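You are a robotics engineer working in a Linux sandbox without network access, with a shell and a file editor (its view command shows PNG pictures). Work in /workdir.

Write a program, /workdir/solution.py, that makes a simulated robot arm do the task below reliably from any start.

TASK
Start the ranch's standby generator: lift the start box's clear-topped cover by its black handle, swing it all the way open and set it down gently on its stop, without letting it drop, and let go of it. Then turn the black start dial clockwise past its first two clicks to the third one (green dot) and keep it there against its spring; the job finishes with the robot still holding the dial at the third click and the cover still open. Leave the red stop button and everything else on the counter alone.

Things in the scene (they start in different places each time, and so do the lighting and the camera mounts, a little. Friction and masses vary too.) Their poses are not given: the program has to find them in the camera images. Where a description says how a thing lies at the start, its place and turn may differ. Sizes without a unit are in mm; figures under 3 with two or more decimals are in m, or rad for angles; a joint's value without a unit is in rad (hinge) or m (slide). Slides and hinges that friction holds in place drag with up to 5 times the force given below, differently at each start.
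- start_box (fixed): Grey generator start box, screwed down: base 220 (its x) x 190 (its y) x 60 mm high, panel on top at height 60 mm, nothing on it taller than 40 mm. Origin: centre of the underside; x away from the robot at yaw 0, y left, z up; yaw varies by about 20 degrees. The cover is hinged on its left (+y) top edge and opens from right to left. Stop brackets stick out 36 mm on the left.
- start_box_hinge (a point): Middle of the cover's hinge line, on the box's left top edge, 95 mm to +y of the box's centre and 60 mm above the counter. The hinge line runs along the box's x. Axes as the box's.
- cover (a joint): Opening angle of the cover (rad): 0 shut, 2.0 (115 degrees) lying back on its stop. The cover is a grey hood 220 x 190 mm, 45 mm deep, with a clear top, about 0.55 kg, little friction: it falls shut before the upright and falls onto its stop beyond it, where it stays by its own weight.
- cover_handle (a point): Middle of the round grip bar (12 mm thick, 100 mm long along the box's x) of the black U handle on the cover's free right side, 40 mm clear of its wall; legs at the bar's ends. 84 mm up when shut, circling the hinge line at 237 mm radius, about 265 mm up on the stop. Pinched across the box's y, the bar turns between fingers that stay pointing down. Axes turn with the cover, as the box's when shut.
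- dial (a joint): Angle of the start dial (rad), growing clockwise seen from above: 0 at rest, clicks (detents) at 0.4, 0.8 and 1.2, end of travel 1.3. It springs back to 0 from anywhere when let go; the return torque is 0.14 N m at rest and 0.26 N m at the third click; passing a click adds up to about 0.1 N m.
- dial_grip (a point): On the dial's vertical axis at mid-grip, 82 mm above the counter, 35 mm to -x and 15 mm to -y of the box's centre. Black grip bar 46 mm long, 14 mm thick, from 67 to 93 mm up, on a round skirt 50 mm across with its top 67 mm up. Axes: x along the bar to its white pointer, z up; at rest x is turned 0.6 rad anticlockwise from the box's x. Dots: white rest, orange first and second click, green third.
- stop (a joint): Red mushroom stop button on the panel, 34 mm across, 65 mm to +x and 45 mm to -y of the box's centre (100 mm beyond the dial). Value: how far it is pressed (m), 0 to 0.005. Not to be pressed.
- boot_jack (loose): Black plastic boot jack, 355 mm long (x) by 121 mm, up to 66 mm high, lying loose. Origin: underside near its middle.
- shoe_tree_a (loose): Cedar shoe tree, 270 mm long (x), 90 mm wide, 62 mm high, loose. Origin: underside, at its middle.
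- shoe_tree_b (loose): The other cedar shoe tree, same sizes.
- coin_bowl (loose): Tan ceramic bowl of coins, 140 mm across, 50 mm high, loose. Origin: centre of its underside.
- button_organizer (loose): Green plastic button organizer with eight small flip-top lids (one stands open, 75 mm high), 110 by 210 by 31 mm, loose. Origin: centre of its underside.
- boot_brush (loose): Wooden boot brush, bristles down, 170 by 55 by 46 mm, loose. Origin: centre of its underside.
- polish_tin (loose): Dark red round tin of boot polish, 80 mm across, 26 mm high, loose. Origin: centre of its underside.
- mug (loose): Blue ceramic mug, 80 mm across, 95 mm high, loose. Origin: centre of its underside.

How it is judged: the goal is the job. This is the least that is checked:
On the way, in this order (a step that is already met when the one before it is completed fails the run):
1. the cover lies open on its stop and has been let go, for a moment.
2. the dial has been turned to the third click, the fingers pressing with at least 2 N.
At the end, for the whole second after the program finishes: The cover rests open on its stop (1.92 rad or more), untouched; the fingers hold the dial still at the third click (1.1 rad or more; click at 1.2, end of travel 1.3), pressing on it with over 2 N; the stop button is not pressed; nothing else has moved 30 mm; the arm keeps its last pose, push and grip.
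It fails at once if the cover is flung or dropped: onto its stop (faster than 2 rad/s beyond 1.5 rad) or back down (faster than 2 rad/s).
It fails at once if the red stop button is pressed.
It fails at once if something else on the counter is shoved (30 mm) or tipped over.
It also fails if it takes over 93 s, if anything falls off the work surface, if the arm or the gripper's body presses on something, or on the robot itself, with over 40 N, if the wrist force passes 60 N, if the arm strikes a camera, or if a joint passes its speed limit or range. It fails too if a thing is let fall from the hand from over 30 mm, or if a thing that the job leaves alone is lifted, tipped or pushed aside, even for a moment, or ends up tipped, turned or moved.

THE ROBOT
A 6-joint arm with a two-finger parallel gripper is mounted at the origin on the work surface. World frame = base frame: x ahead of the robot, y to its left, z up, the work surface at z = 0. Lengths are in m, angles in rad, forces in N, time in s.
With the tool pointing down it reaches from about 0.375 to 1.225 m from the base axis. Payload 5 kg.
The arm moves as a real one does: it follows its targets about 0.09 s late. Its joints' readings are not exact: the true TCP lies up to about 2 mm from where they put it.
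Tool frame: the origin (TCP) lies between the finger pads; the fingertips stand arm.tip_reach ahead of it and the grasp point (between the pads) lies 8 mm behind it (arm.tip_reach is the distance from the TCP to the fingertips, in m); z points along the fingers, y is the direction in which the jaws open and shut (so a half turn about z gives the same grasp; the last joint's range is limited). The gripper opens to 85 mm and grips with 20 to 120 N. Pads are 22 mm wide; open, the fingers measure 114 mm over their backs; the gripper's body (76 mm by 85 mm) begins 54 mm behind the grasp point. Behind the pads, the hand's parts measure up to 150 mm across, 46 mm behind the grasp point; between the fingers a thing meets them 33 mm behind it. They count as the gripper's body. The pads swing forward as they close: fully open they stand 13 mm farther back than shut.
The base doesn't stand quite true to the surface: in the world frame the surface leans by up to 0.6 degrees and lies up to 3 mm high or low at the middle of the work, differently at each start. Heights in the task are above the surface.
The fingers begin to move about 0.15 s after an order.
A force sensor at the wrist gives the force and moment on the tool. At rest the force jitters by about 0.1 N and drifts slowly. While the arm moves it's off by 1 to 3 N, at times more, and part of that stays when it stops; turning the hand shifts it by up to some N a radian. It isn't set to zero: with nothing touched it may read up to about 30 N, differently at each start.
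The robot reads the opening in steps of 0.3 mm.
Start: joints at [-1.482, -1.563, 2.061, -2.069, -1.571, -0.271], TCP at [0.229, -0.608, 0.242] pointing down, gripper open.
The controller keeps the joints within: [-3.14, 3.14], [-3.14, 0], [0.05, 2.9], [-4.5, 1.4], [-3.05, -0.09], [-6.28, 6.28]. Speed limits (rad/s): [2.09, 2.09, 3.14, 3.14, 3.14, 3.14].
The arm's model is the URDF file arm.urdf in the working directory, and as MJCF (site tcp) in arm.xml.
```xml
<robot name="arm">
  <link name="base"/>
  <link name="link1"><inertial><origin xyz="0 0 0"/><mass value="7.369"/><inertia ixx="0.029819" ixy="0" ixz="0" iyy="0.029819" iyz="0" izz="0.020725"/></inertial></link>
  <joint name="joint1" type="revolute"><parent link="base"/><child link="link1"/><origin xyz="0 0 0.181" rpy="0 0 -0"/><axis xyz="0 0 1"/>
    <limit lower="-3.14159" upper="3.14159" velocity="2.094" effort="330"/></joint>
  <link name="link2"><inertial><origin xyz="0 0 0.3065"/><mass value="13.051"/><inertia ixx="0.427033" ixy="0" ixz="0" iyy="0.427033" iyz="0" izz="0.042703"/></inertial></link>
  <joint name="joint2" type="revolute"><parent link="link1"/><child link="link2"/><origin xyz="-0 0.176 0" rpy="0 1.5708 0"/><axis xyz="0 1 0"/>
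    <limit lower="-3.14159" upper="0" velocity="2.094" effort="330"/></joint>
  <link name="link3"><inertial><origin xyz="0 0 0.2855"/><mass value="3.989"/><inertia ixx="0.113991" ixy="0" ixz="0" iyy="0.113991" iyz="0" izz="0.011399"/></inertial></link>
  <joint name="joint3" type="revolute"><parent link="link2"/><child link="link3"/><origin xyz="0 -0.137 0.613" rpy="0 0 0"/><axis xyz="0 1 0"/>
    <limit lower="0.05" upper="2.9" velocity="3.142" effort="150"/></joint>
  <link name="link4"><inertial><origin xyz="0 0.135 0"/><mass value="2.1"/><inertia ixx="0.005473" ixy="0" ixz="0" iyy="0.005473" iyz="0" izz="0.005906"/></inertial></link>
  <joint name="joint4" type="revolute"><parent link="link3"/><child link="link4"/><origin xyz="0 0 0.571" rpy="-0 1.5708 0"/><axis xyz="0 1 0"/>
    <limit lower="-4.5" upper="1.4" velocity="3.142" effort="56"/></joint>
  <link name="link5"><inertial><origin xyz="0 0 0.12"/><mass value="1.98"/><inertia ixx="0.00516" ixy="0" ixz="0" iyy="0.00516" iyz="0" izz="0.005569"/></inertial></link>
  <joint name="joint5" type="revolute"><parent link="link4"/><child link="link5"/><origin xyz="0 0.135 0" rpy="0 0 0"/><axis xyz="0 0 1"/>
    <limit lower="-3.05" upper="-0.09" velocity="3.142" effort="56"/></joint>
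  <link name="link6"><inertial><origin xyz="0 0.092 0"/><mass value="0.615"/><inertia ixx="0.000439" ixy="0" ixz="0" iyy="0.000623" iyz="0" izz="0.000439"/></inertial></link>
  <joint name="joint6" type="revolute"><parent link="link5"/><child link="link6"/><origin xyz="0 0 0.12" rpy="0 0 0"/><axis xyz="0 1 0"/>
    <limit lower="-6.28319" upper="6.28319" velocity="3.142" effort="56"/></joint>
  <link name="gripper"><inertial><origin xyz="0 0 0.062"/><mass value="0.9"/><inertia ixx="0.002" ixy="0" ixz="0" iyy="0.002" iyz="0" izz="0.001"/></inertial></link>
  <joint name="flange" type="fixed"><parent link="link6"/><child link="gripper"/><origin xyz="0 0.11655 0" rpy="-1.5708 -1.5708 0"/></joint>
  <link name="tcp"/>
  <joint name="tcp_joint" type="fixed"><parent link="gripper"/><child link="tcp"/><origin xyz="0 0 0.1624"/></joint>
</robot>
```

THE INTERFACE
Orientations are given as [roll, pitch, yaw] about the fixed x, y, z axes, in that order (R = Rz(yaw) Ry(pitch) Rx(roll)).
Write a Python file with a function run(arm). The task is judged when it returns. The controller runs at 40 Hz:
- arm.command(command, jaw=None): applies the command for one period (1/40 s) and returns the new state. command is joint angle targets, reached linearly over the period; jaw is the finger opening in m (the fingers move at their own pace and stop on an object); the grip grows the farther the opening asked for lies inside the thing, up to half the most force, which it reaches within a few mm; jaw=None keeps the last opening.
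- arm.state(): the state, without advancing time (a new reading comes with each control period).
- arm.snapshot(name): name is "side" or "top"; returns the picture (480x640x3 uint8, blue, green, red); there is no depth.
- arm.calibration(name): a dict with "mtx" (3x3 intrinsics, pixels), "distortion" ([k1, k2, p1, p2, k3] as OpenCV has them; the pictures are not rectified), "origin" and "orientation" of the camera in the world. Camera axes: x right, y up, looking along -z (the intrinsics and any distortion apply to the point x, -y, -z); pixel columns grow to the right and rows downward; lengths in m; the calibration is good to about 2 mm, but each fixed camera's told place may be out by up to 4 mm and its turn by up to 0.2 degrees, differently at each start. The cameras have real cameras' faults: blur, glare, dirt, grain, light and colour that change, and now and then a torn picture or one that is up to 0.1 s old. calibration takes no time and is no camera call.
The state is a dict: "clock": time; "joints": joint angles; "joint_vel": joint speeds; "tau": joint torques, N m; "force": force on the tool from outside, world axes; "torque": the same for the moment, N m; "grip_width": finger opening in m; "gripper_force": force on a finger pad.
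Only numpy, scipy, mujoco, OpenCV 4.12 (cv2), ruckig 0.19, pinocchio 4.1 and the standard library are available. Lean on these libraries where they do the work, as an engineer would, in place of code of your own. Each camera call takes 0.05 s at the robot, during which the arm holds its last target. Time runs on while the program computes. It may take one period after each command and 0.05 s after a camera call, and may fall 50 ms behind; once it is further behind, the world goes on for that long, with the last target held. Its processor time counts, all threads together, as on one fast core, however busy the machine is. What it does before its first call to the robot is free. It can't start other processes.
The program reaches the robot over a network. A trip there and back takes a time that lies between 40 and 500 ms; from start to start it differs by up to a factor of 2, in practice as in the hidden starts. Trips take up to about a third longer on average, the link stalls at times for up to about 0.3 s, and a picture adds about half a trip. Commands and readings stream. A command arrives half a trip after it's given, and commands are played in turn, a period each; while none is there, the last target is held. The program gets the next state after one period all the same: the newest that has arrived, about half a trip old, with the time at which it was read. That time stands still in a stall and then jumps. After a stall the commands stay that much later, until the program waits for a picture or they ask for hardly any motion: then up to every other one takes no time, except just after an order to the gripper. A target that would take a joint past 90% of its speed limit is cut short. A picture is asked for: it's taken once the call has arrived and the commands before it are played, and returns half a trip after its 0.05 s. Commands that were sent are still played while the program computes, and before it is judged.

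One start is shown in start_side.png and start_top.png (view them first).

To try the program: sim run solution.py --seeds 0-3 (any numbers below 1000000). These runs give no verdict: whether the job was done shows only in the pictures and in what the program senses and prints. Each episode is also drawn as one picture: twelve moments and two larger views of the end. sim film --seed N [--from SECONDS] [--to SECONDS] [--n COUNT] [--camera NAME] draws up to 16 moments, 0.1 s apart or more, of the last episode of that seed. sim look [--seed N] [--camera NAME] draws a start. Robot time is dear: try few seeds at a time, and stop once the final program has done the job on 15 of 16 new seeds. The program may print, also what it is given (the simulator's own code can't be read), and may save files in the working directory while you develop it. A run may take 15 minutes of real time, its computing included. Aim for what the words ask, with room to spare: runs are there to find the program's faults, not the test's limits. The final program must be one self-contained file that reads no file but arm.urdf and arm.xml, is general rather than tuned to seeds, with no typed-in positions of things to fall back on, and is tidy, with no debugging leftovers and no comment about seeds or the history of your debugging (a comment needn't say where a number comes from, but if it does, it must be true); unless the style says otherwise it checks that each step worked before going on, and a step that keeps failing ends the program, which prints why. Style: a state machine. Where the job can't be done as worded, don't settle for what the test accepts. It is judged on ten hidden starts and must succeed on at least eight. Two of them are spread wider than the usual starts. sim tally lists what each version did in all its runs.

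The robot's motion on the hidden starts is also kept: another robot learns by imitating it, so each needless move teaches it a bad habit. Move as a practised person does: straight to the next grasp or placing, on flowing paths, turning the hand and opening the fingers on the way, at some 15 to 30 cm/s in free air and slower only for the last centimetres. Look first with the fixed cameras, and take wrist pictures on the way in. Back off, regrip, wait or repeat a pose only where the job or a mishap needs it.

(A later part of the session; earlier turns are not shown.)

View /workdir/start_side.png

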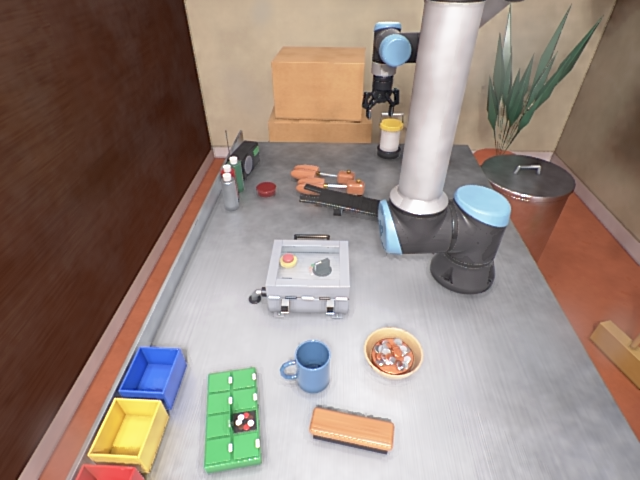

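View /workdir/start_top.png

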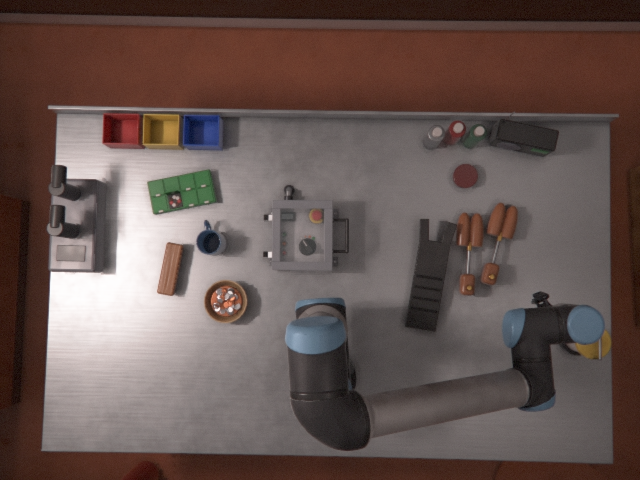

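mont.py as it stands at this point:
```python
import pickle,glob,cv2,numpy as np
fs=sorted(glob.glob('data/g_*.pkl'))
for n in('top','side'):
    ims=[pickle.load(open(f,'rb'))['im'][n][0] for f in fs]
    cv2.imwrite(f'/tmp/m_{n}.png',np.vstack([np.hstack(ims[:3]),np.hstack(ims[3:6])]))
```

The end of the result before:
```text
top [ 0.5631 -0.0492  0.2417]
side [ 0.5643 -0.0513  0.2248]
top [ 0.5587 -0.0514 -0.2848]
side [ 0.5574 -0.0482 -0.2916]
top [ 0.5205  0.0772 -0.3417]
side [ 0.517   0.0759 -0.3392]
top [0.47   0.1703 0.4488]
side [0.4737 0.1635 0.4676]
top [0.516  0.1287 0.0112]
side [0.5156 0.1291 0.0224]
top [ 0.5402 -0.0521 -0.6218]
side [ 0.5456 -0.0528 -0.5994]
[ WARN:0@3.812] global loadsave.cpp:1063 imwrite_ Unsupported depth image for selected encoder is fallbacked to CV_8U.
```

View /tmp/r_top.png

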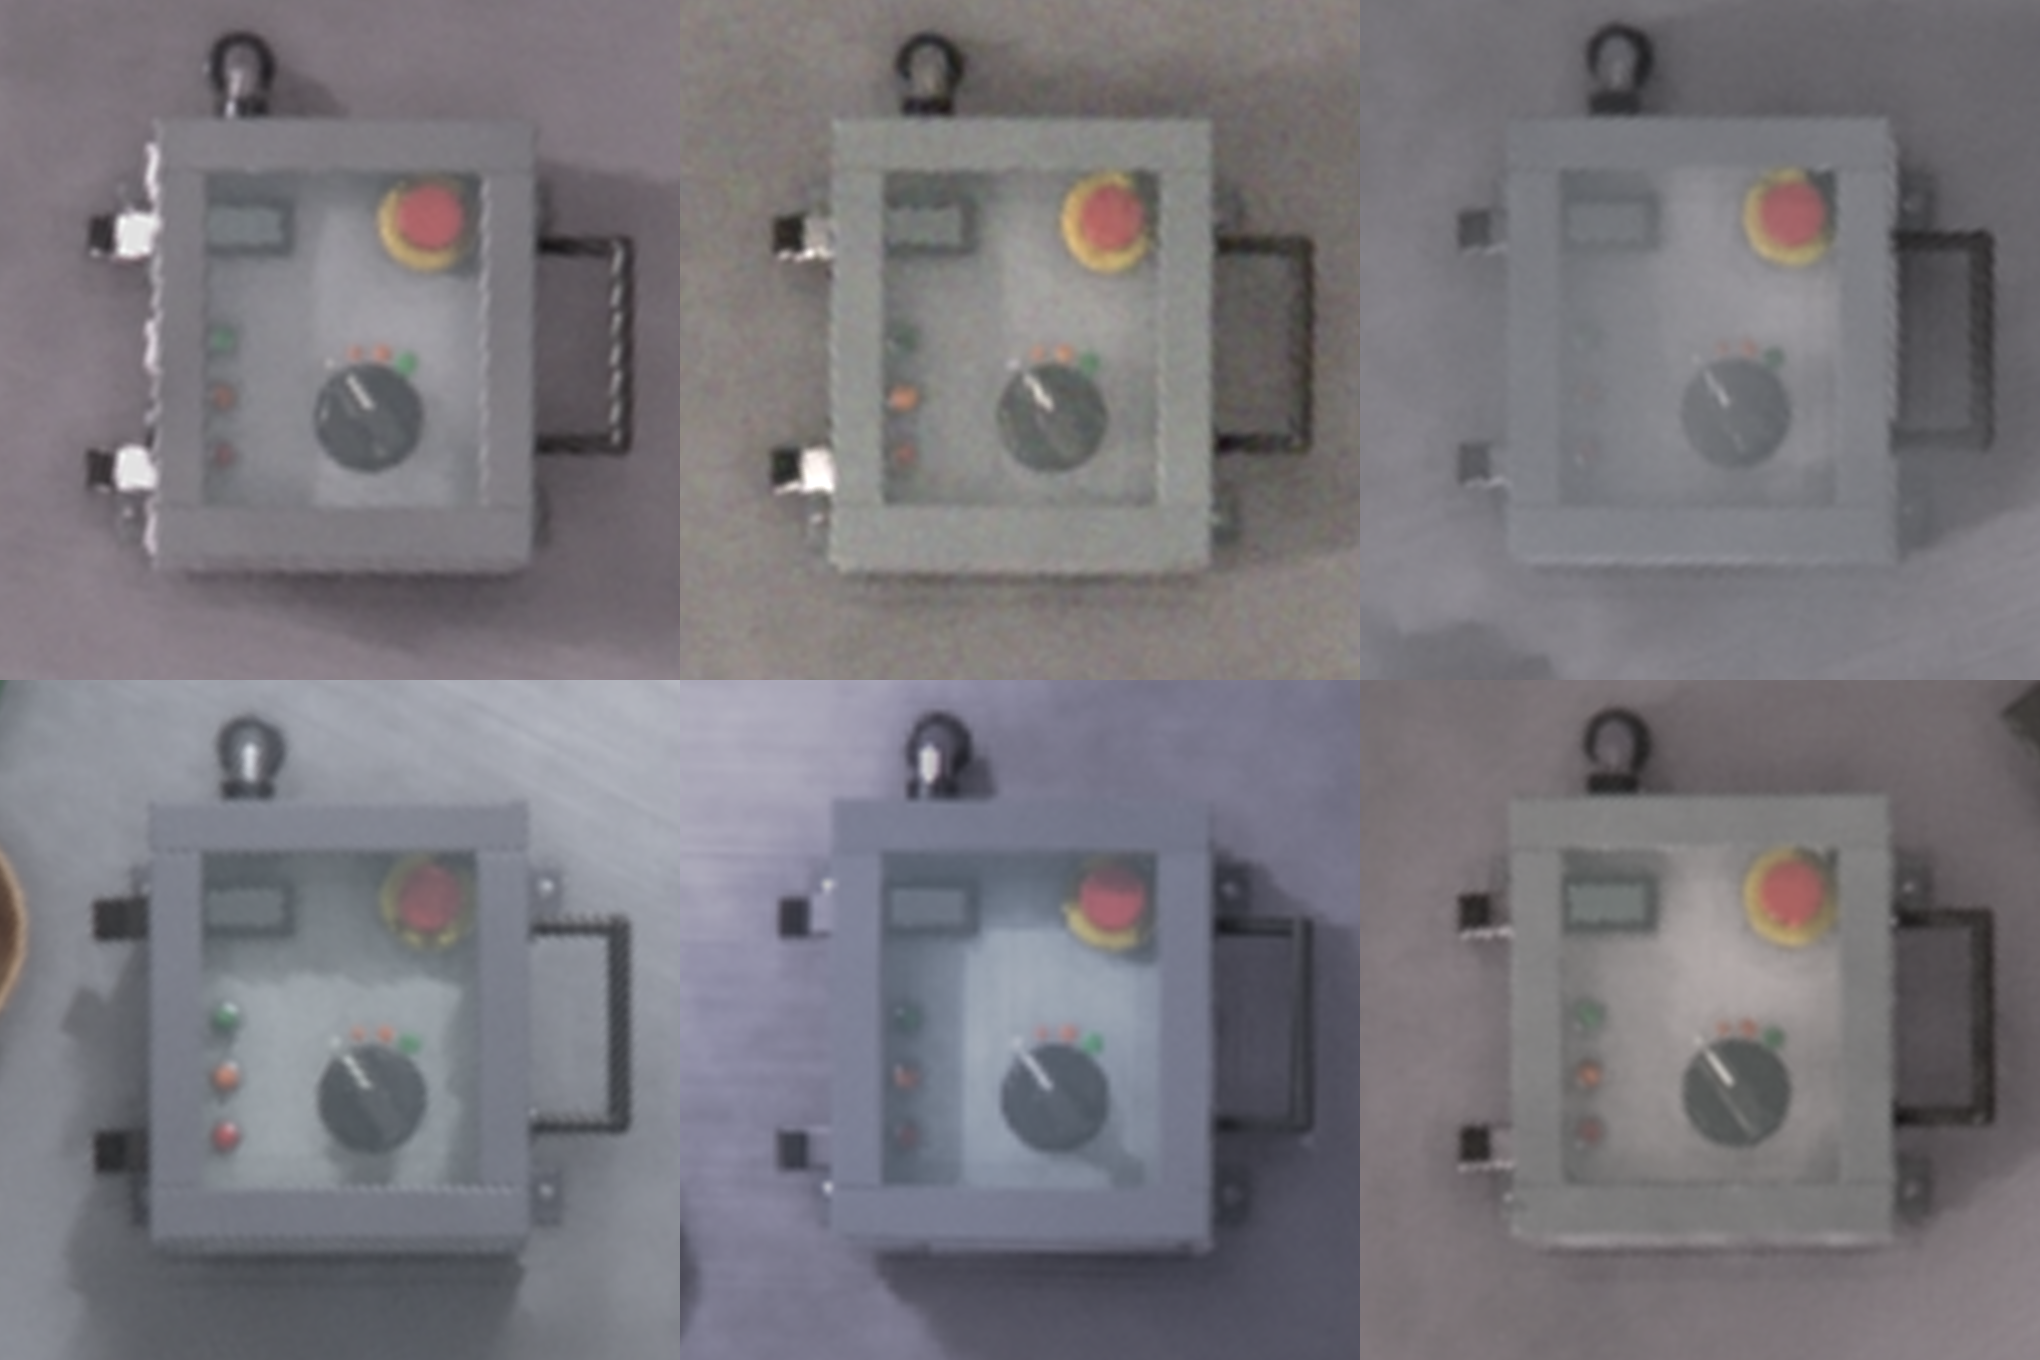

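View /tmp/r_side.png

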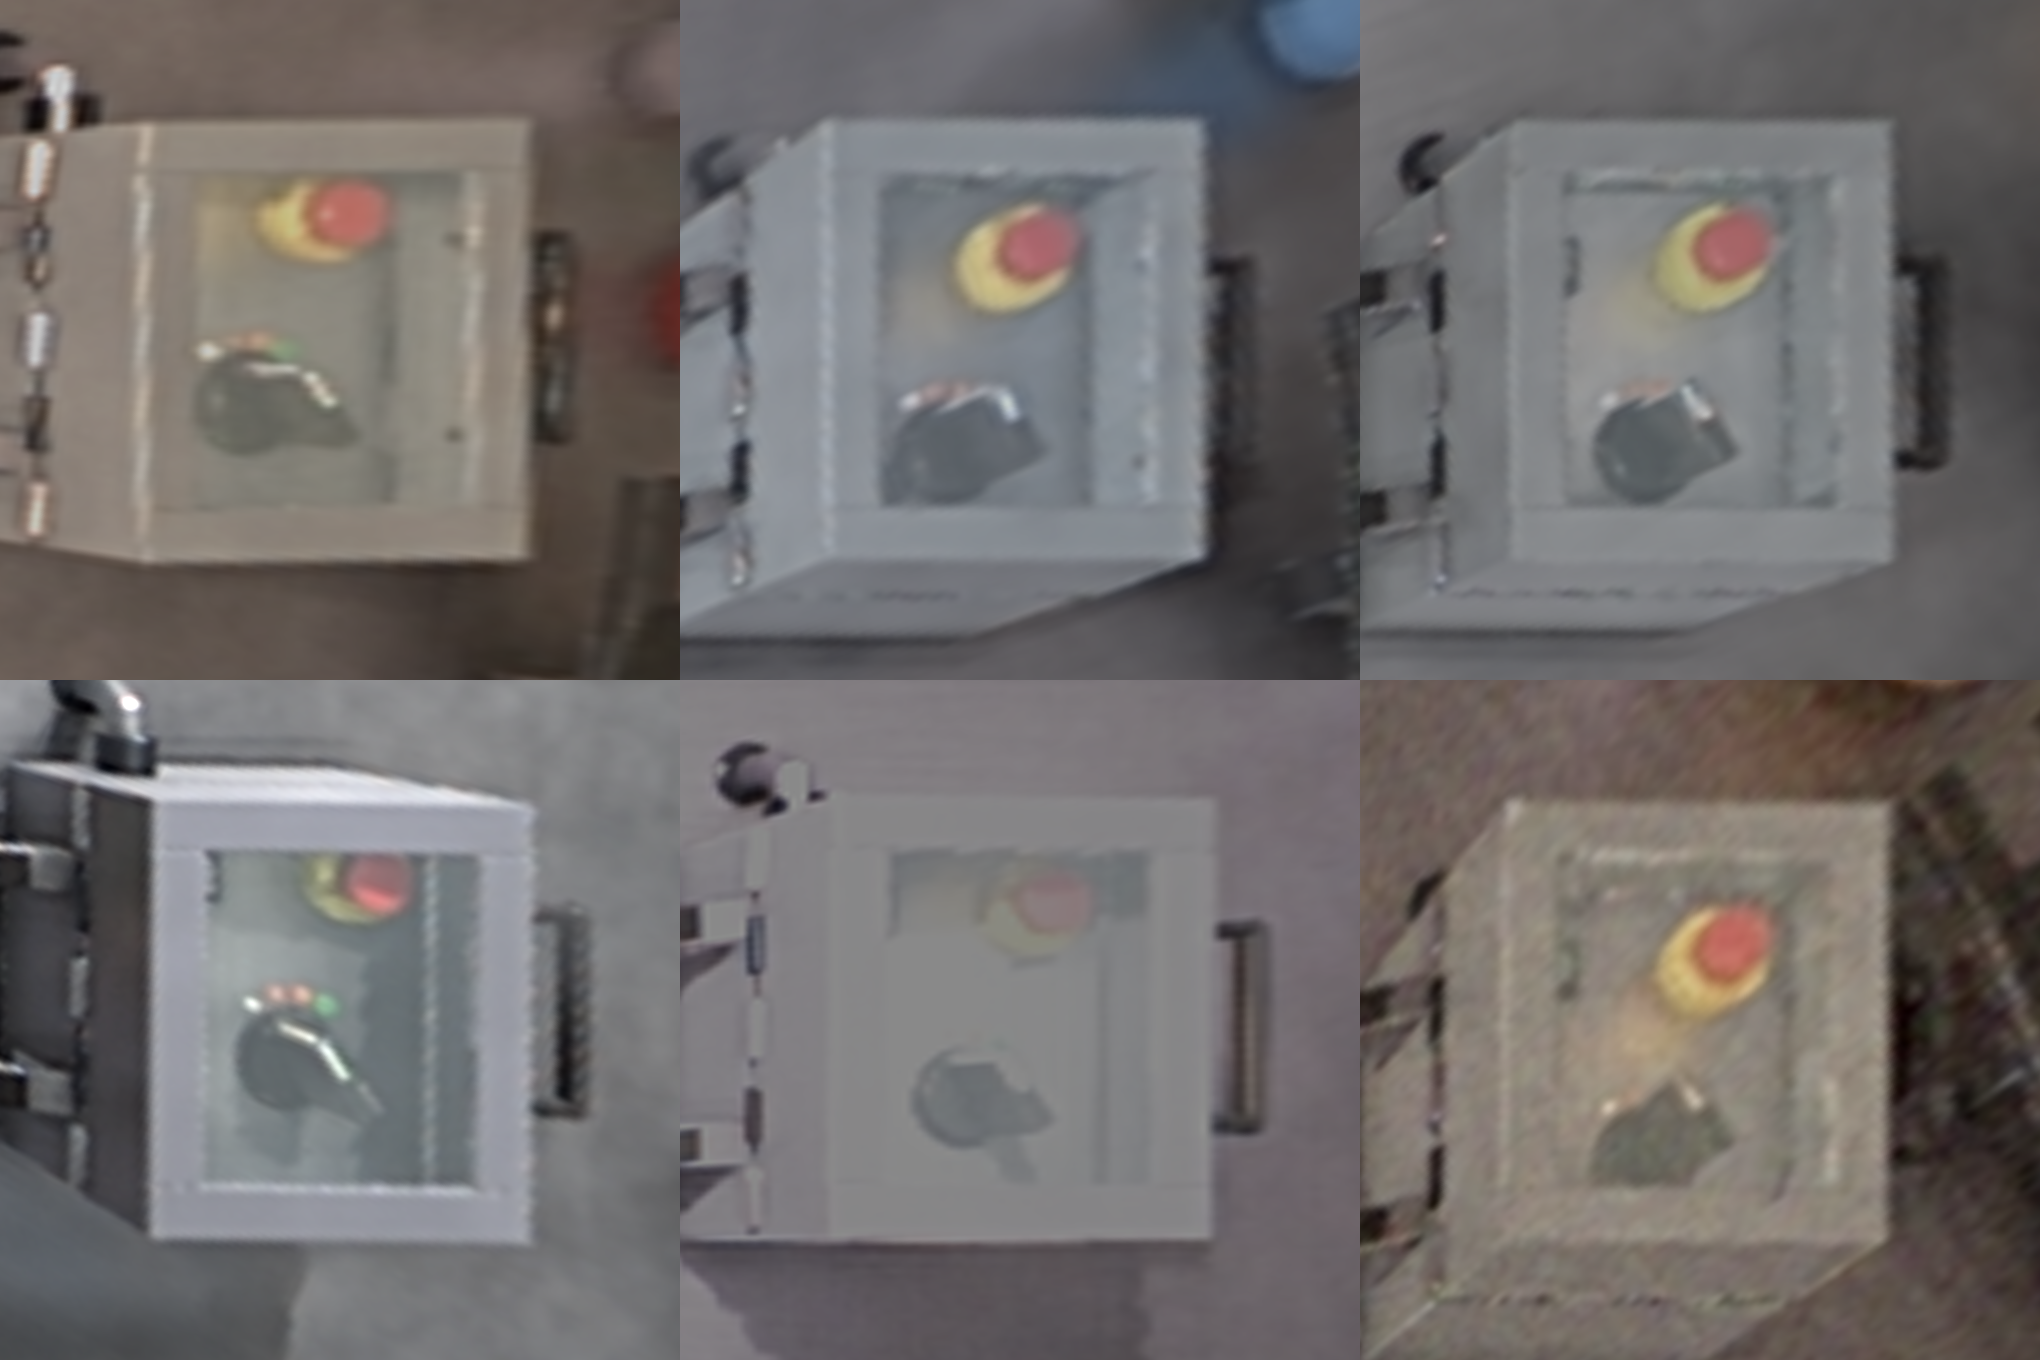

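```bash
cd /workdir; cat > part_vis.py <<'E'
# ---------------------------------------------------------------- finding the box

def to_world(points, poses):
    """Box-frame points (P, 3) placed at one pose [x, y, yaw] or at many (M, 3)."""
    x, y, yaw = np.moveaxis(np.asarray(poses, float)[..., None], -2, 0)
    px, py, pz = np.atleast_2d(points).T
    c, s = np.cos(yaw), np.sin(yaw)
    return np.stack([x + c * px - s * py, y + s * px + c * py, pz + 0 * x], -1)


def box_outline():
    """Edge points of the shut box, with rows [position, normal, sign, seen from the side].

    Sign 1: brighter on the normal's side. Sign 0: either side may be the brighter.
    """
    rows = []

    def line(a, b, z, normal, sign, side):
        count = max(2, int(np.linalg.norm(np.subtract(b, a)) / 0.006))
        rows.extend([*p, z, *normal, 0, sign, side] for p in np.linspace(a, b, count))

    for hx, hy in (COVER_HALF, WINDOW_HALF):
        for s in (1, -1):
            line((-hx + 0.006, s * hy), (hx - 0.006, s * hy), COVER_TOP, (0, s), 0, 1)
            line((s * hx, -hy + 0.006), (s * hx, hy - 0.006), COVER_TOP, (s, 0), 0, 1)
    _, y, z = HANDLE
    for s in (1, -1):
        edge = y + s * BAR_THICKNESS / 2
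        line((-0.042, edge), (0.042, edge), z, (0, s), 1, 0)
        for leg in (0.05, -0.05):
            x = leg + s * 0.005
            line((x, y + 0.01), (x, y + 0.038), z, (s, 0), 1, 0)
    for a in np.linspace(0, 2 * np.pi, 32, endpoint=False):
        n = np.array([np.cos(a), np.sin(a)])
        rows.append([*(DIAL[:2] + SKIRT_RADIUS * n), SKIRT_TOP, *n, 0, 1, n[1] > 0.3])
    return np.array(rows, float)


class View:
    """One fixed camera's picture, able to score guesses of the box's pose."""

    def __init__(self, arm, name):
        cal = arm.calibration(name)
        self.mtx, self.dist = np.array(cal["mtx"]), np.array(cal["distortion"])
        self.origin = np.array(cal["origin"])
        turn = Rotation.from_euler("xyz", cal["orientation"]).as_matrix()
        self.axes = turn * [1, -1, -1]
        self.picture = np.log(arm.snapshot(name).astype(np.float32) + 15)
        grey = self.picture.mean(axis=2)
        self.sharp = cv2.GaussianBlur(grey, (0, 0), 0.6)
        self.soft = cv2.GaussianBlur(grey, (0, 0), 1.2)
        outline = box_outline()
        self.outline = outline if name == "top" else outline[outline[:, 7] > 0]

    def project(self, points):
        local = (points - self.origin) @ self.axes
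        x, y = local[..., 0] / local[..., 2], local[..., 1] / local[..., 2]
        k1, k2, p1, p2, k3 = self.dist
        r = x * x + y * y
        gain = 1 + r * (k1 + r * (k2 + r * k3))
        u = x * gain + 2 * p1 * x * y + p2 * (r + 2 * x * x)
        v = y * gain + 2 * p2 * x * y + p1 * (r + 2 * y * y)
        return self.mtx[0, 0] * u + self.mtx[0, 2], self.mtx[1, 1] * v + self.mtx[1, 2]

    def red_spots(self, count=30):
        """World x, y of the reddest button-sized spots, taken to be at the button's height."""
        red = self.picture[..., 2] - self.picture[..., 1]
        blob = cv2.GaussianBlur(red, (0, 0), 2.5) - cv2.GaussianBlur(red, (0, 0), 7)
        v, u = np.nonzero(blob == cv2.dilate(blob, np.ones((9, 9))))
        flat = cv2.undistortPoints(np.float32([u, v]).T[:, None], self.mtx, self.dist)[:, 0]
        rays = np.c_[flat, np.ones(len(flat))] @ self.axes.T
        spots = (self.origin + rays * (BUTTON[2] - self.origin[2]) / rays[:, 2:])[:, :2]
        order = np.argsort(-blob[v, u])
        within = (rays[:, 2] < 0) & (spots[:, 0] > 0) & (np.linalg.norm(spots, axis=1) < REACH)
        return spots[order[within[order]][:count]]

    def match(self, poses, coarse=False):
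        """How well the outline lies on the picture's edges: 0 to 1 for each pose."""
        image, span = (self.soft, 0.004) if coarse else (self.sharp, 0.002)
        point, normal, sign = self.outline[:, :3], self.outline[:, 3:6], self.outline[:, 6]

        def sample(points):
            u, v = self.project(to_world(points, poses))
            return map_coordinates(image, [v, u], order=1, mode="nearest")

        step = sample(point + span * normal) - sample(point - span * normal)
        strength = step / np.hypot(step, 0.12)
        return np.where(sign > 0, strength, np.abs(strength)).mean(axis=-1)

    def refine(self, pose, span):
        """The best pose within about `span` metres of a guess, and its match."""
        steps = np.array(list(itertools.product((-1, -0.5, 0, 0.5, 1), repeat=3))) * [1, 1, 6]
        while span > 0.0003:
            trials = pose + span * steps
            scores = self.match(trials, coarse=span > 0.006)
            pose, span = trials[scores.argmax()], span / 2
        return pose, scores.max()


def find_box(top, side):
    """Pose [x, y, yaw] of the shut box, or None if the two views do not agree on one."""
    yaws = np.arange(-1.0, 1.01, 0.06)
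    around = to_world(BUTTON, np.c_[np.zeros((len(yaws), 2)), yaws])[:, 0, :2]
    spots = np.vstack([top.red_spots(), side.red_spots(10)])
    guesses = np.array([np.c_[spot - around, yaws] for spot in spots])
    scores = top.match(guesses, coarse=True)
    fits = []
    for i in np.argsort(-scores.max(axis=1))[:3]:
        above, top_match = top.refine(guesses[i, scores[i].argmax()], 0.01)
        beside, side_match = side.refine(above, 0.011)
        fits.append((top_match, side_match, above, beside))
    top_match, side_match, above, beside = max(fits, key=lambda f: 2 * f[0] + f[1])
    return top_match, side_match, above, beside, [round(f[0],2) for f in fits]
E
cat > part_head.py <<'E'
import itertools

import cv2
import mujoco
import numpy as np
from scipy.ndimage import map_coordinates
from scipy.spatial.transform import Rotation

# The start box, in its own frame.
COVER_HALF, WINDOW_HALF, COVER_TOP = (0.110, 0.095), (0.084, 0.069), 0.105
HINGE = np.array([0.0, 0.095, 0.060])
HANDLE = np.array([0.0, -0.141, 0.084])
DIAL = np.array([-0.035, -0.015, 0.082])
BUTTON = np.array([0.065, -0.045, 0.088])
BAR_THICKNESS, DIAL_THICKNESS = 0.012, 0.014
SKIRT_RADIUS, SKIRT_TOP = 0.025, 0.067
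REACH = 1.0
E
cat > t2.py <<'E'
exec(open('part_head.py').read()+open('part_vis.py').read())
import pickle,glob,time
np.set_printoptions(precision=4,suppress=True)
class A:
    def __init__(s,d,k):s.d=d;s.k=k
    def calibration(s,n):return s.d['cal'][n]
    def snapshot(s,n):return s.d['im'][n][s.k]
for f in sorted(glob.glob('data/g_*.pkl')):
    d=pickle.load(open(f,'rb'))
    for k in range(len(d['im']['top'])):
        a=A(d,k);t=time.process_time();r=find_box(View(a,'top'),View(a,'side'));print('%.2f %.2f'%r[:2],r[2],r[3]-r[2],np.array(r[4]),'%.2f'%(time.process_time()-t))
E
python3 t2.py; python3 -c "
import mujoco,numpy as np
m=mujoco.MjModel.from_xml_path('arm.xml');d=mujoco.MjData(m);d.qpos[:]=[-1.482, -1.563, 2.061, -2.069, -1.571, -0.271];mujoco.mj_forward(m,d);print(d.site_xpos,d.site_xmat.reshape(3,3))"
```

```text
0.53 0.56 [ 0.5633 -0.0495  0.2394] [ 0.0015 -0.0019 -0.0155] [0.53 0.53 0.29] 0.50
0.53 0.56 [ 0.5635 -0.0494  0.2394] [ 0.0012 -0.0021 -0.0144] [0.53 0.53 0.28] 0.45
0.63 0.51 [ 0.5593 -0.0519 -0.2894] [-0.0002  0.0077 -0.0031] [0.63 0.28 0.37] 0.46
0.63 0.51 [ 0.5596 -0.0518 -0.2903] [-0.0005  0.0079 -0.001 ] [0.63 0.29 0.33] 0.41
0.46 0.49 [ 0.5205  0.0774 -0.3325] [-0.004  -0.0002 -0.0052] [0.46 0.3  0.28] 0.43
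0.46 0.48 [ 0.5205  0.0773 -0.3306] [-0.004   0.     -0.0072] [0.46 0.3  0.28] 0.47
0.57 0.66 [0.469  0.1699 0.455 ] [ 0.0055 -0.0067 -0.0021] [0.57 0.57 0.32] 0.41
0.57 0.66 [0.4691 0.1699 0.455 ] [ 0.0053 -0.0065 -0.0021] [0.57 0.57 0.32] 0.41
0.58 0.34 [0.5161 0.129  0.0059] [0.0002 0.0003 0.0103] [0.58 0.26 0.27] 0.47
0.58 0.33 [0.5159 0.1288 0.0078] [0.0003 0.0003 0.0083] [0.58 0.26 0.26] 0.43
0.58 0.49 [ 0.5401 -0.0524 -0.6091] [ 0.0081  0.004  -0.0031] [0.58 0.25 0.31] 0.47
0.58 0.50 [ 0.5401 -0.0524 -0.6091] [0.0082 0.004  0.0021] [0.58 0.25 0.31] 0.45
[[ 0.22881348 -0.60858803  0.24230384]] [[ 3.52087041e-01 -9.35967243e-01 -1.88898573e-04]
 [-9.35967252e-01 -3.52087001e-01 -2.14908263e-04]
 [ 1.34638363e-04  2.52469293e-04 -9.99999959e-01]]
```

```bash
cd /workdir; cat > exp1_body.py <<'E'
import pickle,time
DT=.025
class Hand:
    def __init__(s,arm):
        s.arm=arm;s.m=mujoco.MjModel.from_xml_path('arm.xml');s.d=mujoco.MjData(s.m)
        s.state=arm.state();s.q=np.array(s.state['joints']);s.pos,R=s.fk(s.q);s.yaw=np.arctan2(R[1,0],R[0,0]);s.log=[];s.tag='';s.jaw=.085;s.bias=np.zeros(3)
    def fk(s,q):
        s.d.qpos[:]=q;mujoco.mj_kinematics(s.m,s.d);return s.d.site_xpos[0].copy(),s.d.site_xmat[0].reshape(3,3).copy()
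    def go(s,pos,yaw,jaw=None):
        c,n=np.cos(yaw),np.sin(yaw);Rt=np.array([[c,n,0],[n,-c,0],[0,0,-1]]);J=np.zeros((6,6))
        for _ in range(3):
            p,R=s.fk(s.q);mujoco.mj_comPos(s.m,s.d);mujoco.mj_jacSite(s.m,s.d,J[:3],J[3:],0)
            s.q=s.q+np.linalg.solve(J,np.r_[pos-p,Rotation.from_matrix(Rt@R.T).as_rotvec()])
        if jaw is not None:s.jaw=jaw
        s.state=s.arm.command(s.q,s.jaw);s.pos=np.array(pos);s.yaw=yaw
        p,R=s.fk(s.state['joints'])
        s.log.append(dict(s.state,tag=s.tag,cmd=s.pos,cyaw=yaw,jaw=s.jaw,p=p,yaw=np.arctan2(R[1,0],R[0,0])))
    def F(s):return s.state['force']-s.bias
    def hold(s,t,jaw=None):
        for _ in range(int(t/DT)):s.go(s.pos,s.yaw,jaw)
    def tare(s):s.bias=np.mean([l['force'] for l in s.log[-4:]],0)
    def bez(s,pts,yaw,T,jaw=None):
        P=np.array([s.pos,*pts]);y0=s.yaw
        for u in ease(T):
            Q=P
            while len(Q)>1:Q=Q[:-1]*(1-u)+Q[1:]*u
            s.go(Q[0],y0+(yaw-y0)*u,jaw)
def ease(T):
    u=np.linspace(0,1,int(T/DT)+1)[1:];return u**3*(10-15*u+6*u*u)
def db(f,b):return np.sign(f)*np.maximum(abs(f)-b,0)
def run(arm):
    h=Hand(arm);r=find_box(View(arm,'top'),View(arm,'side'));pose=(r[2]+r[3])/2;print(r)
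    try: job(h,pose)
    finally: pickle.dump((r,h.log),open('data/e_%d.pkl'%(time.time()*1000),'wb'))
def job(h,pose):
    Z=np.array([0,0,1.]);ey=np.array([-np.sin(pose[2]),np.cos(pose[2]),0]);ex=np.cross(ey,Z)
    g=to_world(HANDLE,pose)[0]-.008*Z
    h.tag='reach';h.bez([h.pos+[.15,.1,.02],g+.2*Z,g+.1*Z,g],pose[2],4,.034);h.hold(.6);h.tare()
    h.tag='close'
    for j in np.r_[np.linspace(.034,.006,50),[.006]*40]:
        h.go(h.pos+ey*db(h.F()@ey,2)*.0001*DT,h.yaw,j)
    h.tag='wiggle';p0=h.pos
    for a in np.linspace(0,2*np.pi,80):h.go(p0+ey*.0015*np.sin(a),h.yaw)
    h.hold(.5)
    h.tag='swing';hinge=h.pos+.236*ey-.024*Z;rad=.2372
    for u in ease(6):
        a=.1013+1.96*u;e=-np.cos(a)*ey+np.sin(a)*Z;rad+=db(h.F()@e,2)*.0001*DT;h.go(hinge+rad*e,h.yaw)
    h.tag='seat';t=np.sin(a)*ey+np.cos(a)*Z;h.hold(.5);f0=h.F()@t
    while a<2.17 and h.F()@t-f0>-6:
        a+=.03*DT;e=-np.cos(a)*ey+np.sin(a)*Z;rad+=db(h.F()@e,2)*.0001*DT;h.go(hinge+rad*e,h.yaw)
    h.hold(.5);print('seat',a-.1013,rad)
    h.tag='release';h.hold(1,.036)
    g2=to_world(DIAL,pose)[0]+.004*Z+ey*((p0-g)@ey)
    h.tag='todial';h.bez([h.pos+.09*Z,h.pos+.09*Z-.1*ey,g2+.25*Z,g2+.1*Z,g2],pose[2]+.6,3.2,.04);h.hold(.6);h.tare()
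    h.tag='close2';jy=np.array([-np.sin(h.yaw),np.cos(h.yaw),0])
    for j in np.r_[np.linspace(.04,.006,50),[.006]*40]:
        h.go(h.pos+jy*db(h.F()@jy,2)*.0001*DT,h.yaw,j)
    h.tag='wiggle2';p0=h.pos
    for a in np.linspace(0,2*np.pi,80):h.go(p0+jy*.001*np.sin(a),h.yaw)
    h.tag='turn';y0=h.yaw
    for u in np.linspace(0,1.36,200):
        h.go(h.pos+db(h.F(),2)*[1,1,0]*.0001*DT,y0-u)
    h.hold(.6)
E
cat part_head.py part_vis.py exp1_body.py > exp1.py; sim run exp1.py --seeds 0
cat > plot.py <<'E'
import pickle,glob,sys,cv2,numpy as np
def plot(rows,t,tags,out,W=1800,H=190):
    img=np.full((H*len(rows),W,3),255,np.uint8);X=60+(t-t[0])/(t[-1]-t[0])*(W-70)
    for k,(name,Y) in enumerate(rows):
        Y=np.array(Y).reshape(len(t),-1);lo,hi=Y.min(),Y.max()+1e-9;f=lambda y:k*H+H-10-(y-lo)/(hi-lo)*(H-25)
        for v in np.linspace(lo,hi,5):
            cv2.line(img,(60,int(f(v))),(W,int(f(v))),(225,)*3);cv2.putText(img,'%.3g'%v,(0,int(f(v))+3),0,.4,(0,0,0))
        for j in range(Y.shape[1]):cv2.polylines(img,[np.int32(np.c_[X,f(Y[:,j])])],False,[(0,0,220),(0,150,0),(220,0,0)][j],1,cv2.LINE_AA)
        cv2.putText(img,name,(70,k*H+22),0,.5,(0,0,0))
    for i in range(len(t)):
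        if i==0 or tags[i]!=tags[i-1]:
            cv2.line(img,(int(X[i]),0),(int(X[i]),len(img)),(150,)*3);cv2.putText(img,'%s %.1f'%(tags[i],t[i]),(int(X[i]),10),0,.4,(0,0,0))
    cv2.imwrite(out,img)
if __name__=='__main__':
    r,L=pickle.load(open(sorted(glob.glob('data/e_*.pkl'))[-1],'rb'));G=lambda k:np.array([l[k] for l in L]);y=r[2][2]
    R=np.array([[np.cos(y),-np.sin(y),0],[np.sin(y),np.cos(y),0],[0,0,1]])
    plot([('F box',(G('force')-G('force')[0])@R),('T',G('torque')-G('torque')[0]),('Tz',G('torque')[:,2]),('w',np.c_[G('grip_width'),G('jaw')].clip(0,.045)*1e3),('gf',G('gripper_force')),('err',((G('p')-G('cmd'))@R).clip(-.003,.003)*1e3)],G('clock'),G('tag'),'/tmp/p.png')
E
python3 plot.py
```

View /tmp/p.png

```text
seed 0: stopped at 13.60 s: the force at the wrist passed 60 N (13.6 s, 0.24 s of it while the program computed)
  peaks (forces smoothed over 0.04 s; joint_speed as a share of its limit): {'wrist_N': 60.23, 'joint_speed': 0.35}
  printed:
    (np.float32(0.4551025), np.float32(0.4857572), array([ 0.52052065,  0.07744092, -0.3325    ]), array([ 0.51656752,  0.07726904, -0.33765625]), [np.float32(0.46), np.float32(0.3), np.float32(0.28)])
seed 0 drawn, picture: /workdir/pics/film_7_0.png
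1 run
```

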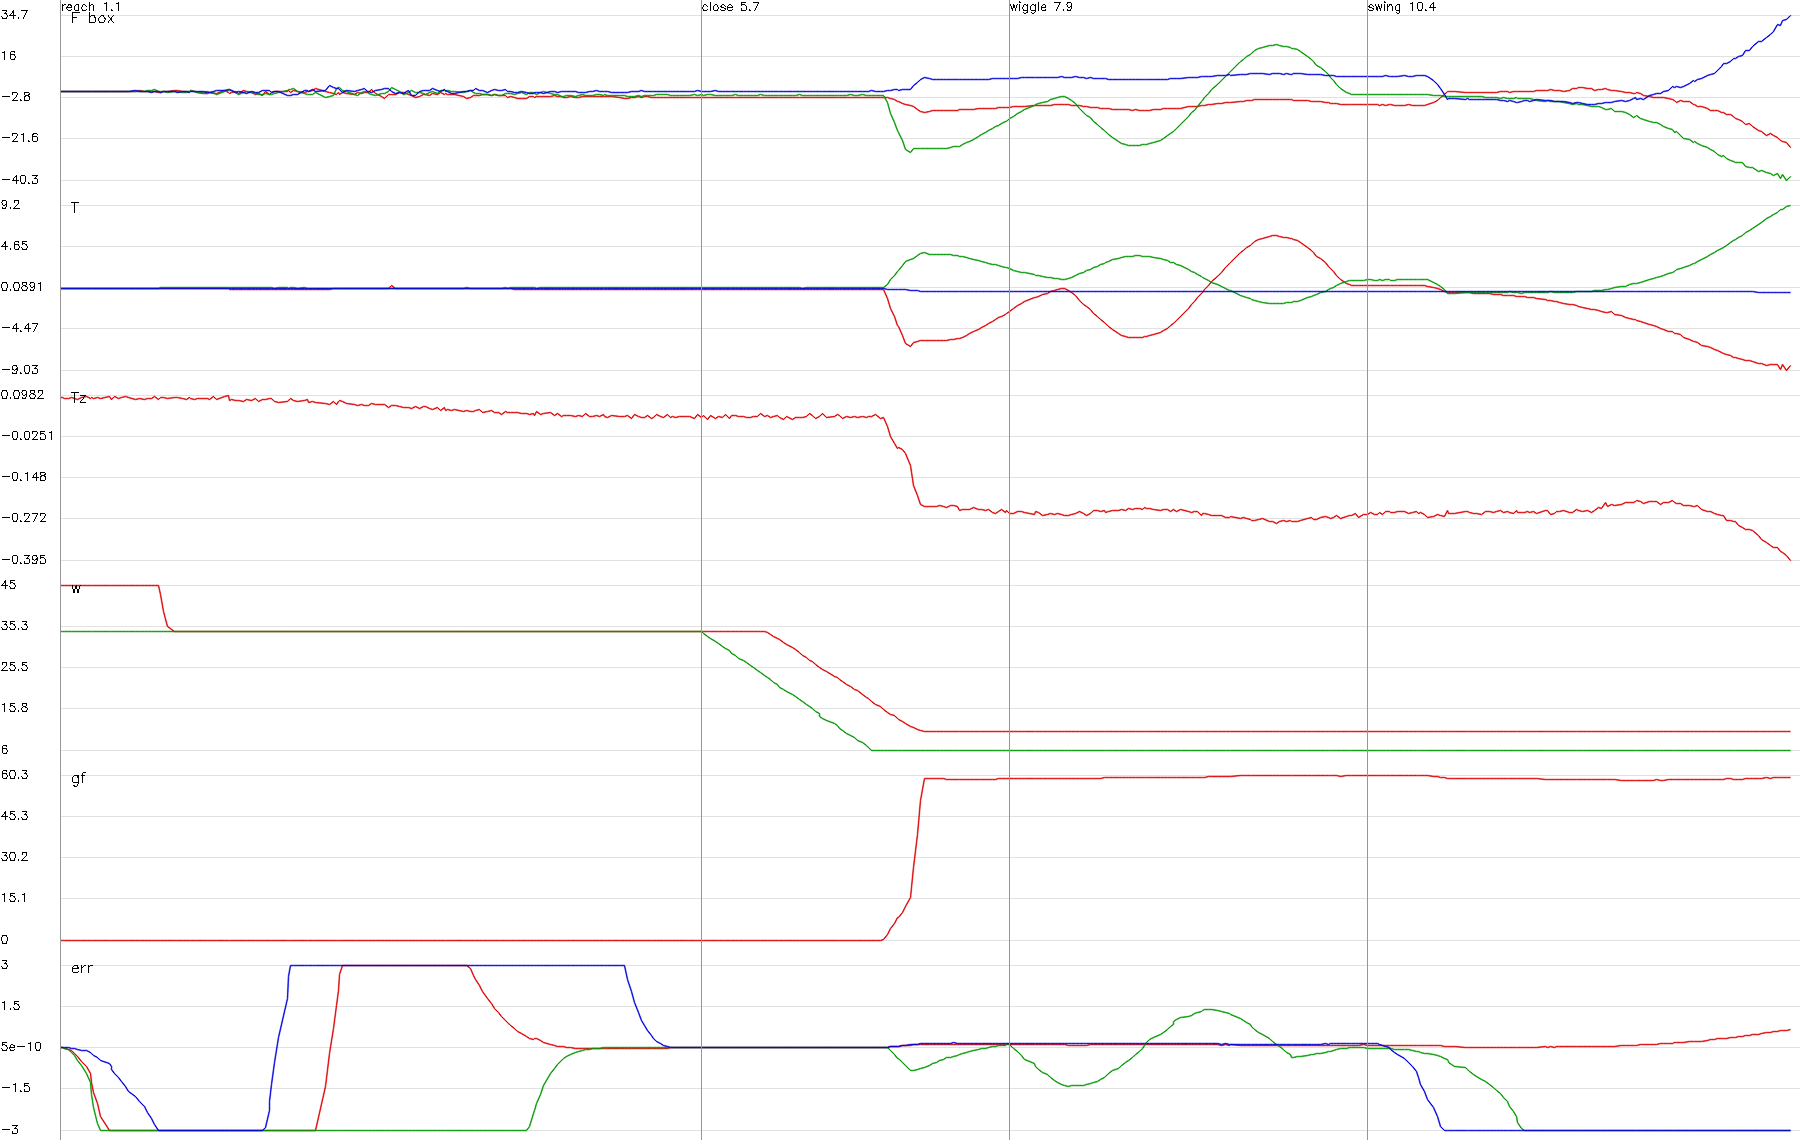

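```bash
cd /workdir; python3 -c "
import pickle,glob,numpy as np
np.set_printoptions(precision=2,suppress=True,linewidth=200)
r,L=pickle.load(open(sorted(glob.glob('data/e_*.pkl'))[-1],'rb'));y=r[2][2]
R=np.array([[np.cos(y),-np.sin(y),0],[np.sin(y),np.cos(y),0],[0,0,1]])
i0=[l['tag'] for l in L].index('close');b=L[i0]
for i in list(range(i0+48,i0+70))+list(range(i0+70,len(L),6)):
    l=L[i];print(l['tag'],'%.2f'%l['clock'],(l['cmd']-b['p'])@R*1e3,(l['p']-b['p'])@R*1e3,(l['force']-b['force'])@R,'%.1f %.1f %.1f'%(l['jaw']*1e3,l['grip_width']*1e3,l['gripper_force']))
"
```

View /workdir/pics/film_7_0.png

```text
close 6.87 [-0.  0.  0.] [ 0.   -0.    0.01] [-0.09 -0.05 -0.04] 6.6 18.1 0.0
close 6.89 [-0.  0.  0.] [-0.01  0.    0.  ] [-0.02 -0.1   0.07] 6.0 17.5 0.0
close 6.92 [-0.  0.  0.] [-0.  0. -0.] [-0.14 -0.09 -0.04] 6.0 16.8 0.0
close 6.95 [-0.  0.  0.] [ 0. -0.  0.] [-0.15 -0.01  0.01] 6.0 16.2 0.0
close 6.97 [-0.  0.  0.] [-0.  0.  0.] [-0.11 -0.01 -0.05] 6.0 15.6 0.0
close 7.00 [-0.  0.  0.] [-0.   -0.02 -0.  ] [-0.26 -3.56  0.32] 6.0 15.0 2.0
close 7.03 [-0. -0.  0.] [ 0.02 -0.12  0.02] [-0.78 -8.47  0.34] 6.0 14.4 4.2
close 7.05 [-0.   -0.02  0.  ] [ 0.04 -0.28  0.05] [ -1.32 -12.47   0.57] 6.0 14.0 6.2
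close 7.08 [-0.   -0.05  0.  ] [ 0.05 -0.44  0.05] [ -1.86 -16.12   0.64] 6.0 13.4 8.1
close 7.08 [-0.   -0.08  0.  ] [ 0.04 -0.5   0.05] [ -1.98 -17.21   0.48] 6.0 13.1 8.4
close 7.11 [-0.   -0.12  0.  ] [ 0.06 -0.66  0.07] [ -2.75 -20.86   0.6 ] 6.0 12.8 10.2
close 7.13 [-0.   -0.17  0.  ] [ 0.07 -0.83  0.08] [ -3.26 -24.68   0.76] 6.0 12.2 12.1
close 7.17 [-0.   -0.22  0.  ] [ 0.08 -1.06  0.1 ] [ -3.63 -25.95   0.86] 6.0 11.5 15.4
close 7.19 [-0.   -0.28  0.  ] [ 0.09 -1.13  0.11] [ -4.46 -24.57   2.46] 6.0 11.2 26.5
close 7.22 [-0.   -0.34  0.  ] [ 0.1  -1.15  0.12] [ -5.62 -24.55   4.04] 6.0 10.9 38.6
close 7.24 [-0.  -0.4  0. ] [ 0.09 -1.16  0.13] [ -6.44 -24.44   5.48] 6.0 10.6 51.0
close 7.27 [-0.   -0.45  0.  ] [ 0.11 -1.17  0.15] [ -6.95 -24.42   6.05] 6.0 10.3 59.0
close 7.30 [-0.   -0.51  0.  ] [ 0.09 -1.16  0.15] [ -6.33 -24.39   5.52] 6.0 10.3 58.9
close 7.33 [-0.   -0.56  0.  ] [ 0.1  -1.16  0.16] [ -6.23 -24.34   5.43] 6.0 10.3 58.9
close 7.35 [-0.   -0.62  0.  ] [ 0.1  -1.16  0.16] [ -6.22 -24.27   5.41] 6.0 10.3 58.9
close 7.38 [-0.   -0.67  0.  ] [ 0.1  -1.16  0.16] [ -6.11 -24.31   5.29] 6.0 10.3 58.9
close 7.40 [-0.   -0.73  0.  ] [ 0.1  -1.16  0.16] [ -6.21 -24.33   5.32] 6.0 10.3 58.9
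close 7.42 [-0.   -0.79  0.  ] [ 0.11 -1.17  0.16] [ -6.18 -24.17   5.16] 6.0 10.3 58.9
close 7.57 [-0.01 -1.11  0.  ] [ 0.11 -1.27  0.16] [ -5.6  -21.79   5.09] 6.0 10.3 58.8
close 7.72 [-0.01 -1.37  0.  ] [ 0.1  -1.37  0.15] [ -5.21 -16.3    5.49] 6.0 10.3 58.9
close 7.85 [-0.01 -1.55  0.  ] [ 0.1  -1.44  0.15] [ -4.64 -11.88   5.74] 6.0 10.3 58.9
wiggle 7.98 [-0.01 -1.11  0.  ] [ 0.09 -1.53  0.15] [-4.14 -6.76  6.01] 6.0 10.3 59.0
wiggle 8.17 [-0.   -0.51  0.  ] [ 0.09 -1.6   0.14] [-3.67 -2.18  6.28] 6.0 10.3 59.1
wiggle 8.32 [-0.   -0.14  0.  ] [ 0.08 -1.53  0.14] [-3.62 -2.63  6.28] 6.0 10.3 59.2
wiggle 8.47 [-0.  -0.1  0. ] [ 0.09 -1.37  0.15] [ -4.69 -11.91   5.92] 6.0 10.3 59.2
wiggle 8.61 [-0.   -0.39  0.  ] [ 0.09 -1.24  0.16] [ -5.47 -19.54   5.39] 6.0 10.3 59.3
wiggle 8.78 [-0.01 -0.94  0.  ] [ 0.1  -1.19  0.16] [ -5.85 -23.06   5.31] 6.0 10.3 59.4
wiggle 8.90 [-0.01 -1.64  0.  ] [ 0.11 -1.27  0.16] [ -5.79 -21.69   5.31] 6.0 10.3 59.3
wiggle 9.04 [-0.01 -2.32  0.  ] [ 0.1  -1.36  0.15] [ -5.25 -16.47   5.72] 6.0 10.3 59.3
wiggle 9.22 [-0.01 -2.83  0.  ] [ 0.1  -1.57  0.14] [-4.09 -5.08  6.28] 6.0 10.3 59.5
wiggle 9.36 [-0.01 -3.07  0.  ] [ 0.09 -1.73  0.14] [-3.1   4.88  6.95] 6.0 10.3 59.7
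wiggle 9.53 [-0.01 -2.97  0.  ] [ 0.08 -1.91  0.12] [-1.91 15.39  7.44] 6.0 10.3 60.1
wiggle 9.65 [-0.01 -2.56  0.  ] [ 0.07 -2.01  0.11] [-1.21 21.15  7.93] 6.0 10.3 60.3
wiggle 9.82 [-0.01 -1.93  0.  ] [ 0.07 -2.02  0.11] [-0.95 22.2   7.71] 6.0 10.3 60.3
wiggle 9.95 [-0.01 -1.58  0.  ] [ 0.05 -1.91  0.11] [-1.53 19.59  7.92] 6.0 10.3 60.3
wiggle 10.12 [-0.01 -1.58  0.  ] [ 0.07 -1.76  0.13] [-2.37 10.67  7.14] 6.0 10.3 60.1
wiggle 10.28 [-0.01 -1.58  0.  ] [ 0.08 -1.6   0.14] [-3.26  1.01  6.62] 6.0 10.3 60.0
swing 10.43 [-0.01 -1.56 -0.01] [ 0.08 -1.58  0.14] [-3.49  0.21  6.81] 6.0 10.3 60.0
swing 10.56 [-0.01 -1.55  0.1 ] [ 0.08 -1.58  0.14] [-3.66  0.3   6.89] 6.0 10.3 60.0
swing 10.72 [-0.01 -1.49  0.66] [ 0.08 -1.58  0.14] [-3.59  0.29  6.84] 6.0 10.3 60.0
swing 10.86 [-0.01 -1.35  2.02] [ 0.08 -1.58  0.14] [-3.5   0.    6.65] 6.0 10.3 60.0
swing 11.01 [-0.01 -1.07  4.43] [ 0.03 -1.56  0.27] [ 2.6  -0.64 -3.6 ] 6.0 10.3 59.0
swing 11.16 [-0.   -0.59  8.11] [-0.   -1.48  1.  ] [ 1.98 -0.66 -3.83] 6.0 10.3 59.0
swing 11.32 [-0.    0.16 13.21] [-0.   -1.29  2.92] [ 2.02 -1.34 -3.96] 6.0 10.3 59.0
swing 11.47 [ 0.    1.31 19.84] [ 0.01 -1.01  5.49] [ 2.4  -1.47 -4.68] 6.0 10.3 58.9
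swing 11.58 [ 0.01  3.   28.04] [ 0.01 -0.68  8.11] [ 2.63 -1.63 -4.62] 6.0 10.3 58.9
swing 11.76 [ 0.01  5.41 37.79] [ 0.03  0.15 14.05] [ 3.23 -3.02 -4.63] 6.0 10.3 58.9
swing 11.92 [ 0.02  8.74 49.02] [ 0.05  1.33 21.03] [ 4.14 -3.72 -4.97] 6.0 10.3 58.8
swing 12.07 [ 0.03 13.19 61.58] [ 0.07  3.16 29.97] [ 3.52 -5.16 -5.63] 6.0 10.3 58.7
swing 12.19 [ 0.05 18.97 75.29] [ 0.1   5.03 37.68] [ 2.98 -7.65 -4.7 ] 6.0 10.3 58.5
swing 12.35 [ 0.07 26.26 89.89] [ 0.15  8.42 49.58] [ 2.17 -9.56 -3.66] 6.0 10.3 58.5
swing 12.52 [  0.09  35.21 105.09] [ 0.22 13.33 63.72] [ -0.07 -13.37  -1.26] 6.0 10.3 58.5
swing 12.66 [  0.12  45.93 120.56] [ 0.3  18.7  76.69] [ -1.65 -18.25   1.85] 6.0 10.3 58.5
swing 12.81 [  0.15  58.45 135.92] [ 0.38 25.59 90.81] [ -4.42 -23.16   5.8 ] 6.0 10.3 58.6
swing 12.97 [  0.18  72.75 150.82] [  0.52  34.92 107.02] [ -6.88 -27.49  12.64] 6.0 10.3 58.8
swing 13.10 [  0.23  88.74 164.87] [  0.63  44.33 120.94] [-11.3  -30.93  16.36] 6.0 10.3 58.9
swing 13.28 [  0.27 106.25 177.75] [  0.81  58.9  139.13] [-17.57 -35.47  24.49] 6.0 10.3 59.3
swing 13.42 [  0.32 125.   189.19] [  0.95  72.55 153.41] [-20.83 -38.69  32.72] 6.0 10.3 59.5
```

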